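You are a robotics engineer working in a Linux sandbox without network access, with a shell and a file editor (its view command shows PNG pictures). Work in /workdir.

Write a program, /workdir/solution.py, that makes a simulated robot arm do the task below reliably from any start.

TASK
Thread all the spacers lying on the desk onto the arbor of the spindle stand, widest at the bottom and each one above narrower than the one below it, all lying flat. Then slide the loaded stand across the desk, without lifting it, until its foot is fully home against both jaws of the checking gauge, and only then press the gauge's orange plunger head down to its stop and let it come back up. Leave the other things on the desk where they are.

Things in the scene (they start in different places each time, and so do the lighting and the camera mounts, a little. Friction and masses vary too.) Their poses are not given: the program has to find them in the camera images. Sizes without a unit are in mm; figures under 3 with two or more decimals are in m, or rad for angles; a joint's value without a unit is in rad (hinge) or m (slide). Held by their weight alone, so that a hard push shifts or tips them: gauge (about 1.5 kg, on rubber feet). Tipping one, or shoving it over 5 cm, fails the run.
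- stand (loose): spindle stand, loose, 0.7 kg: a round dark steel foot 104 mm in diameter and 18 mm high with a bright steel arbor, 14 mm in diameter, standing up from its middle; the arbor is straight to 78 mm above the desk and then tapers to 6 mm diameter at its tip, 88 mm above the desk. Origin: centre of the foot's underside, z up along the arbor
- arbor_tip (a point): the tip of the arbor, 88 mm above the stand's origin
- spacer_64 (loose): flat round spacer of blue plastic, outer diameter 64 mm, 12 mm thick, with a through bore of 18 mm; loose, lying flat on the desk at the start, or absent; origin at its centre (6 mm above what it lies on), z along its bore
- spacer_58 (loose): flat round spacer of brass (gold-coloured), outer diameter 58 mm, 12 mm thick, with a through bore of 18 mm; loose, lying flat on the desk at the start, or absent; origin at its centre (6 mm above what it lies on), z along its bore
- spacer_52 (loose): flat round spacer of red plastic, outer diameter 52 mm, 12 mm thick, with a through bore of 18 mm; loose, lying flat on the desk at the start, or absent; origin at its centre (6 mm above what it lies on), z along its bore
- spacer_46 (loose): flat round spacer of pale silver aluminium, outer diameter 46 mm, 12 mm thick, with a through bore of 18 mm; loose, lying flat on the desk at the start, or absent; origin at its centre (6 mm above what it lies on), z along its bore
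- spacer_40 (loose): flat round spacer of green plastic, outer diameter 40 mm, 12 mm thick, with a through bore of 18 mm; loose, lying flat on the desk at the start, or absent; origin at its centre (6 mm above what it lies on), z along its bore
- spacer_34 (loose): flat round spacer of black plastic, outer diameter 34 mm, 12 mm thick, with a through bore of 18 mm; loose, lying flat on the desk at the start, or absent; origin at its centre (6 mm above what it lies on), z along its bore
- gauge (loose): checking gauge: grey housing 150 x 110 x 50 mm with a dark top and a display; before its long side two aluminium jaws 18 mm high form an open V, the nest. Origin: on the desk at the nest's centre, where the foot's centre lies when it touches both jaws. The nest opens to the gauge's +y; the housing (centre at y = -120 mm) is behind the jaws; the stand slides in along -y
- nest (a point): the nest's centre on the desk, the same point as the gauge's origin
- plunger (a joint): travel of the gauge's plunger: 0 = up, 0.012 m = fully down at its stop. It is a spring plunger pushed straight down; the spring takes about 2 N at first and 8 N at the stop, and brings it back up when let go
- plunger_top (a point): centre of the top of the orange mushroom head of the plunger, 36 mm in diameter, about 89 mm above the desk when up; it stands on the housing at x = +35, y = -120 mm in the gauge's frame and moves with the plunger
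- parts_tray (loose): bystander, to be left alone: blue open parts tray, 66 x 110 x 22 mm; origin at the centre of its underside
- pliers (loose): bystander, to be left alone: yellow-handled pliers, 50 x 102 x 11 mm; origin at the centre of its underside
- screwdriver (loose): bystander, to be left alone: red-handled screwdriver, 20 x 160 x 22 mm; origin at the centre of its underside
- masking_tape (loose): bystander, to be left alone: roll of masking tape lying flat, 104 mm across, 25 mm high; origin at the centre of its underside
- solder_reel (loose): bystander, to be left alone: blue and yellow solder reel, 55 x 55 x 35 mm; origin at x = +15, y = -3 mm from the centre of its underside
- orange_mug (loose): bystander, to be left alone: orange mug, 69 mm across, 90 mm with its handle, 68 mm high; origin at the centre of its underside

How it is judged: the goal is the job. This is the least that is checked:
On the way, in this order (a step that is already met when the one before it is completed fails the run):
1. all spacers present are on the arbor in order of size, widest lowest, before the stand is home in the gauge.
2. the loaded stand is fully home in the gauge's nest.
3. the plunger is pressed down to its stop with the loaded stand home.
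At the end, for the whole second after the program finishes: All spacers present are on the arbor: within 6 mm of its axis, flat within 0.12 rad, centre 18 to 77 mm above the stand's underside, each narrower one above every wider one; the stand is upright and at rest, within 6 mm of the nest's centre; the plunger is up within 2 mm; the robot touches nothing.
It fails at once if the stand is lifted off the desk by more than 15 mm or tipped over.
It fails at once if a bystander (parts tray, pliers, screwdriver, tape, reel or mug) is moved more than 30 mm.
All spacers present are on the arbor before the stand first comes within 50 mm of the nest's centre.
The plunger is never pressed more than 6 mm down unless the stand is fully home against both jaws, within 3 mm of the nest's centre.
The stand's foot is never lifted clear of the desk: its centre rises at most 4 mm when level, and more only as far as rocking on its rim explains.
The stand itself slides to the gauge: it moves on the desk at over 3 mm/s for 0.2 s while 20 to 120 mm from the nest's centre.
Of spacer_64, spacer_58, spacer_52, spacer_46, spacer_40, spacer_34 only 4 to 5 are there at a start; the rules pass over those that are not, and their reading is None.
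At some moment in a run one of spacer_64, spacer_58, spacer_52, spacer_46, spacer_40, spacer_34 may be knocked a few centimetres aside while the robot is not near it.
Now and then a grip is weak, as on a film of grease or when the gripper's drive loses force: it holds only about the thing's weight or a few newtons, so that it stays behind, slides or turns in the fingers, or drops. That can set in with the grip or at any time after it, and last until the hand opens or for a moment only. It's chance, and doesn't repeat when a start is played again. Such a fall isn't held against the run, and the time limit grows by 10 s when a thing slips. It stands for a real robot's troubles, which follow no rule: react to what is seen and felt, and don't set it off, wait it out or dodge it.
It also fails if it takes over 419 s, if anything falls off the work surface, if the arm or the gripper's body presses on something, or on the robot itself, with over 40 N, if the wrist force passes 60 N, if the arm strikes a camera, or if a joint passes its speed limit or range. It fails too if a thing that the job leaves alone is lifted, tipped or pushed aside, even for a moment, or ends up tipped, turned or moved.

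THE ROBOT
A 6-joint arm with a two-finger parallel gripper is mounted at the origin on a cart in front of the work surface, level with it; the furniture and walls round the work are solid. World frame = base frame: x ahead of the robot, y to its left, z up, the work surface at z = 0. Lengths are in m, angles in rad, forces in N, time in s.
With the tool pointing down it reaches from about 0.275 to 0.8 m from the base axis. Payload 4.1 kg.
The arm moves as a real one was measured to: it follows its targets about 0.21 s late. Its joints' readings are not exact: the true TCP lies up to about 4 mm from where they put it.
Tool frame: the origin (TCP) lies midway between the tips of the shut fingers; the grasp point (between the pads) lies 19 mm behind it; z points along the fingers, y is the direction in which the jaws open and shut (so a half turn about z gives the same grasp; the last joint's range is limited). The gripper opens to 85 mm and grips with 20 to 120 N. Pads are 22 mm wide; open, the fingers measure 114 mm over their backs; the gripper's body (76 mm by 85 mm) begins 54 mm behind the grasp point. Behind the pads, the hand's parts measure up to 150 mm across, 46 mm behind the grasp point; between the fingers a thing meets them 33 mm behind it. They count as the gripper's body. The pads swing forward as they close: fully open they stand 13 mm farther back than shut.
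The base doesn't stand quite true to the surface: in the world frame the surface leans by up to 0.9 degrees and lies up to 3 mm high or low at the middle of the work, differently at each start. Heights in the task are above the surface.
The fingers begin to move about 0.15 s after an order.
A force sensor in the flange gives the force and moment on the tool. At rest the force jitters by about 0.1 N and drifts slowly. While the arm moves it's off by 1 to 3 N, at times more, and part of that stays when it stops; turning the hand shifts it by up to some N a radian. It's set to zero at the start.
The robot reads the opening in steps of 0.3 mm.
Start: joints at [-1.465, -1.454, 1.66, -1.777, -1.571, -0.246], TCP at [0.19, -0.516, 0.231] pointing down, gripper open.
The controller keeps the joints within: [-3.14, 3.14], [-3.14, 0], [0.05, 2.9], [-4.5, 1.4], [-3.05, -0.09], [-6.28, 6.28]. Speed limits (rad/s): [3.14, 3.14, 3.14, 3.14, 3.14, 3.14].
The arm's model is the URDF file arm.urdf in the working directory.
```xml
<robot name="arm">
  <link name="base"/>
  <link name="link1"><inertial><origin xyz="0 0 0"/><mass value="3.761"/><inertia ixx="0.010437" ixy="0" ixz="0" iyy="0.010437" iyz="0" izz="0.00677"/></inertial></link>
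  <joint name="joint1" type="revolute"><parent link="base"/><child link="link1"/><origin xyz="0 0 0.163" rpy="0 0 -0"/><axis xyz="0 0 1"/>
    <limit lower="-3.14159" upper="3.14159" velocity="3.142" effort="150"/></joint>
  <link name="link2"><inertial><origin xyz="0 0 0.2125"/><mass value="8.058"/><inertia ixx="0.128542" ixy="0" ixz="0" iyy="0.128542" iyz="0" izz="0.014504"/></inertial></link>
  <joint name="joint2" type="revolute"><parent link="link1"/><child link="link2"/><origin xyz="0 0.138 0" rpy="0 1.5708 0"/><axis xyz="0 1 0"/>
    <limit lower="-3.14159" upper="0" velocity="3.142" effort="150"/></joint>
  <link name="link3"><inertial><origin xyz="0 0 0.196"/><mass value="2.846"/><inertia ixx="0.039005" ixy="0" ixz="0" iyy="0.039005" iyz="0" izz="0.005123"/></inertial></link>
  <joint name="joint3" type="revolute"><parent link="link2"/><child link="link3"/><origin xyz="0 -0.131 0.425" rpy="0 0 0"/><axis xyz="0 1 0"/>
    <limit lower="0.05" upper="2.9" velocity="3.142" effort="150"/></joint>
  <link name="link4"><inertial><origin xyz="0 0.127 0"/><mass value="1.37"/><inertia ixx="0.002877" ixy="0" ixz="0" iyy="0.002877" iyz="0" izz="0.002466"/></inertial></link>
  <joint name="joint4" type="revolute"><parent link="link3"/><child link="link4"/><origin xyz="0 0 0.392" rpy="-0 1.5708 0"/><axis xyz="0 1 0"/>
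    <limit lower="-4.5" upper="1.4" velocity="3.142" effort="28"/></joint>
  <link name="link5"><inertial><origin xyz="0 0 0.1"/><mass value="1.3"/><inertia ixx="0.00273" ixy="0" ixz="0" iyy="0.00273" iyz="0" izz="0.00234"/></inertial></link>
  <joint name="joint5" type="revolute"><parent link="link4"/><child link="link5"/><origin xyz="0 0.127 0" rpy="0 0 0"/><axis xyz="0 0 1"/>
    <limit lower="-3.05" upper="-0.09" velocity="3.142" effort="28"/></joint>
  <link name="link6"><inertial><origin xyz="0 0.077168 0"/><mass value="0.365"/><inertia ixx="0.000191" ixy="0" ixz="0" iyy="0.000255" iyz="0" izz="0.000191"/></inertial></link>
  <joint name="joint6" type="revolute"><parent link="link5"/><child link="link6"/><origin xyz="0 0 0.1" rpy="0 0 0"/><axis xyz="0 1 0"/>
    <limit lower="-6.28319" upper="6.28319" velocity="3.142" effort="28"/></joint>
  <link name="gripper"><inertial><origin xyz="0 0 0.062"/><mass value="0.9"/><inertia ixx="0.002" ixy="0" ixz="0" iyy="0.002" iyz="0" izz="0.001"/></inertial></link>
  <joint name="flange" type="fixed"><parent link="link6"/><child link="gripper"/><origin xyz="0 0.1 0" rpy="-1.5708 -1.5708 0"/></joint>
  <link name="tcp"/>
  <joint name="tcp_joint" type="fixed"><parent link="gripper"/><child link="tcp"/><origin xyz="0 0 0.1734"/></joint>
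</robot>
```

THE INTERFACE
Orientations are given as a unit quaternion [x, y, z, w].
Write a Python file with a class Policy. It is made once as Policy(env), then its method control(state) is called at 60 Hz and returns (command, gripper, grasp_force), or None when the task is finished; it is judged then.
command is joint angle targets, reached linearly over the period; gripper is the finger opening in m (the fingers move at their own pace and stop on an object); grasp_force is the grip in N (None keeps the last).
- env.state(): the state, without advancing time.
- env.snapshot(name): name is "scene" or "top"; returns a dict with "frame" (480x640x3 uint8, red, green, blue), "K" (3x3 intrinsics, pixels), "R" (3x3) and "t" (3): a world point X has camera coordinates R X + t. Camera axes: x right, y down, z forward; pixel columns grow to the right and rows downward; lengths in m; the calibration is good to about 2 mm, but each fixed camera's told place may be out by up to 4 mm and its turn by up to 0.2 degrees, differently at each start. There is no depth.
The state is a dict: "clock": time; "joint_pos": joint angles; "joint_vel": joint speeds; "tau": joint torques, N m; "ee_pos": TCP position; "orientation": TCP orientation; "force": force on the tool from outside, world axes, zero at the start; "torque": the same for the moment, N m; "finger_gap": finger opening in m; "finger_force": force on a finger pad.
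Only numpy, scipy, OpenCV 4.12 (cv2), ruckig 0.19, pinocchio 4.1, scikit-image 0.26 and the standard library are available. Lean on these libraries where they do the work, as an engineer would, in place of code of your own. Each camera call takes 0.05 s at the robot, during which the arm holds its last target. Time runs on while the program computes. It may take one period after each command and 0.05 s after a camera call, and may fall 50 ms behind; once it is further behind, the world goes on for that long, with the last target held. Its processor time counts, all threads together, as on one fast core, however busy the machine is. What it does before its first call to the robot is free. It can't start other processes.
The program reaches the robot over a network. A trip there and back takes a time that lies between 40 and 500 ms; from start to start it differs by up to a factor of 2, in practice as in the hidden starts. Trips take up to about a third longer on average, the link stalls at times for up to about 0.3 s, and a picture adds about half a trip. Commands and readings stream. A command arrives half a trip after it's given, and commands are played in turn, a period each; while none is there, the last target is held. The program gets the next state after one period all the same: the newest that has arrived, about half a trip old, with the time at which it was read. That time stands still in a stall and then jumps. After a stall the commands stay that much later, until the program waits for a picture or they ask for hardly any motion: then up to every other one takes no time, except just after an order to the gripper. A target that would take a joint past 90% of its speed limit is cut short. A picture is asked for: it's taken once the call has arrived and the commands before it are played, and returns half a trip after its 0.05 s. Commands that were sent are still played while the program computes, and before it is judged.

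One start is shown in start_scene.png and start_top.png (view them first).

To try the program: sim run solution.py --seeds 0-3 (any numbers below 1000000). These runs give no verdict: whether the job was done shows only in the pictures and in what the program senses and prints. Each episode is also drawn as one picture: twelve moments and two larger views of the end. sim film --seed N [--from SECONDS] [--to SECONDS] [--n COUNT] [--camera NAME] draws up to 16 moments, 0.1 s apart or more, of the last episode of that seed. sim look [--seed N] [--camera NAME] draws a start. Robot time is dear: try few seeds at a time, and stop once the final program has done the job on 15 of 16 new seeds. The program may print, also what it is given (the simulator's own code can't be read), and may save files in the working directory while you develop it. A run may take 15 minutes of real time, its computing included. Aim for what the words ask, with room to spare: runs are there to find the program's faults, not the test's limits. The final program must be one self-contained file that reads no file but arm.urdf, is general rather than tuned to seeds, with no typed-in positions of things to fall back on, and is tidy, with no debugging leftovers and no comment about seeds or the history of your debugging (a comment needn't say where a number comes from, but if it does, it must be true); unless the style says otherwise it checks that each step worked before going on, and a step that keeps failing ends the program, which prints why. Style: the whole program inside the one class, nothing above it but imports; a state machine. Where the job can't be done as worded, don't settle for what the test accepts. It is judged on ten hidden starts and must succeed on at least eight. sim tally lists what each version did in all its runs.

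View /workdir/start_scene.png

View /workdir/start_top.png

```bash
cd /workdir; ls -la; sim --help; sim run --help; sim look --help; sim film --help; nproc; python3 -V
```

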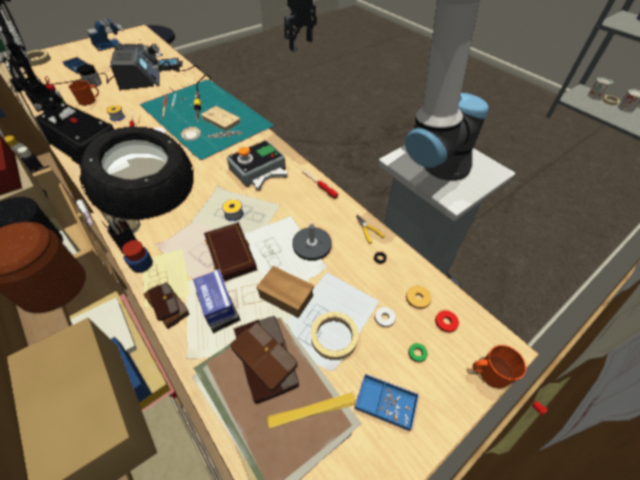

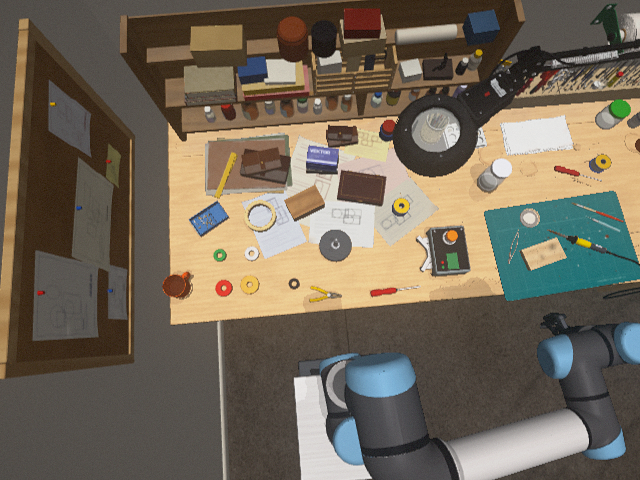

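```text
total 948
drwxr-xr-x  3 agent agent   4096 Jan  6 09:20 .
drwxr-xr-x 23 root  root    4096 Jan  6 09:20 ..
-rw-r--r--  1 agent agent   2853 Jan  1  1970 arm.urdf
drwxr-xr-x  2 agent agent   4096 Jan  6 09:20 pics
-rw-r--r--  1 agent agent 421862 Jan  1  1970 start_scene.png
-rw-r--r--  1 agent agent 531263 Jan  1  1970 start_top.png
usage: sim [-h] {run,look,film,tally} ...

positional arguments:
  {run,look,film,tally}

options:
  -h, --help            show this help message and exit
usage: sim run [-h] [--seeds SEEDS] [--film] program

positional arguments:
  program

options:
  -h, --help     show this help message and exit
  --seeds SEEDS
  --film
usage: sim look [-h] [--seed SEED] [--camera CAMERA]

options:
  -h, --help       show this help message and exit
  --seed SEED
  --camera CAMERA
usage: sim film [-h] [--seed SEED] [--from START] [--to STOP] [--n N]
                [--camera CAMERA]

options:
  -h, --help       show this help message and exit
  --seed SEED
  --from START
  --to STOP
  --n N
  --camera CAMERA
4
Python 3.13.15
```

```bash
cd /workdir; ls pics; sim tally; for s in 1 2 3; do sim look --seed $s; done; sim look --seed 1 --camera top; ls -la pics; cat arm.urdf | head -5; python3 -c "import matplotlib; print('mpl')"; pip list 2>/dev/null
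```

```text
no runs yet
picture: /workdir/pics/look_1.png
picture: /workdir/pics/look_2.png
picture: /workdir/pics/look_3.png
picture: /workdir/pics/look_4.png
total 1752
drwxr-xr-x 2 agent agent   4096 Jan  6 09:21 .
drwxr-xr-x 3 agent agent   4096 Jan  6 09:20 ..
-rw-r--r-- 1 agent agent 410607 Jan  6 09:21 look_1.png
-rw-r--r-- 1 agent agent 413807 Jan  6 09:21 look_2.png
-rw-r--r-- 1 agent agent 410160 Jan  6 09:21 look_3.png
-rw-r--r-- 1 agent agent 537199 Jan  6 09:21 look_4.png
<robot name="arm">
  <link name="base"/>
  <link name="link1"><inertial><origin xyz="0 0 0"/><mass value="3.761"/><inertia ixx="0.010437" ixy="0" ixz="0" iyy="0.010437" iyz="0" izz="0.00677"/></inertial></link>
  <joint name="joint1" type="revolute"><parent link="base"/><child link="link1"/><origin xyz="0 0 0.163" rpy="0 0 -0"/><axis xyz="0 0 1"/>
    <limit lower="-3.14159" upper="3.14159" velocity="3.142" effort="150"/></joint>
Traceback (most recent call last):
  File "<string>", line 1, in <module>
    import matplotlib; print('mpl')
    ^^^^^^^^^^^^^^^^^
ModuleNotFoundError: No module named 'matplotlib'
```

View /workdir/pics/look_1.png

View /workdir/pics/look_4.png

View /workdir/pics/look_2.png

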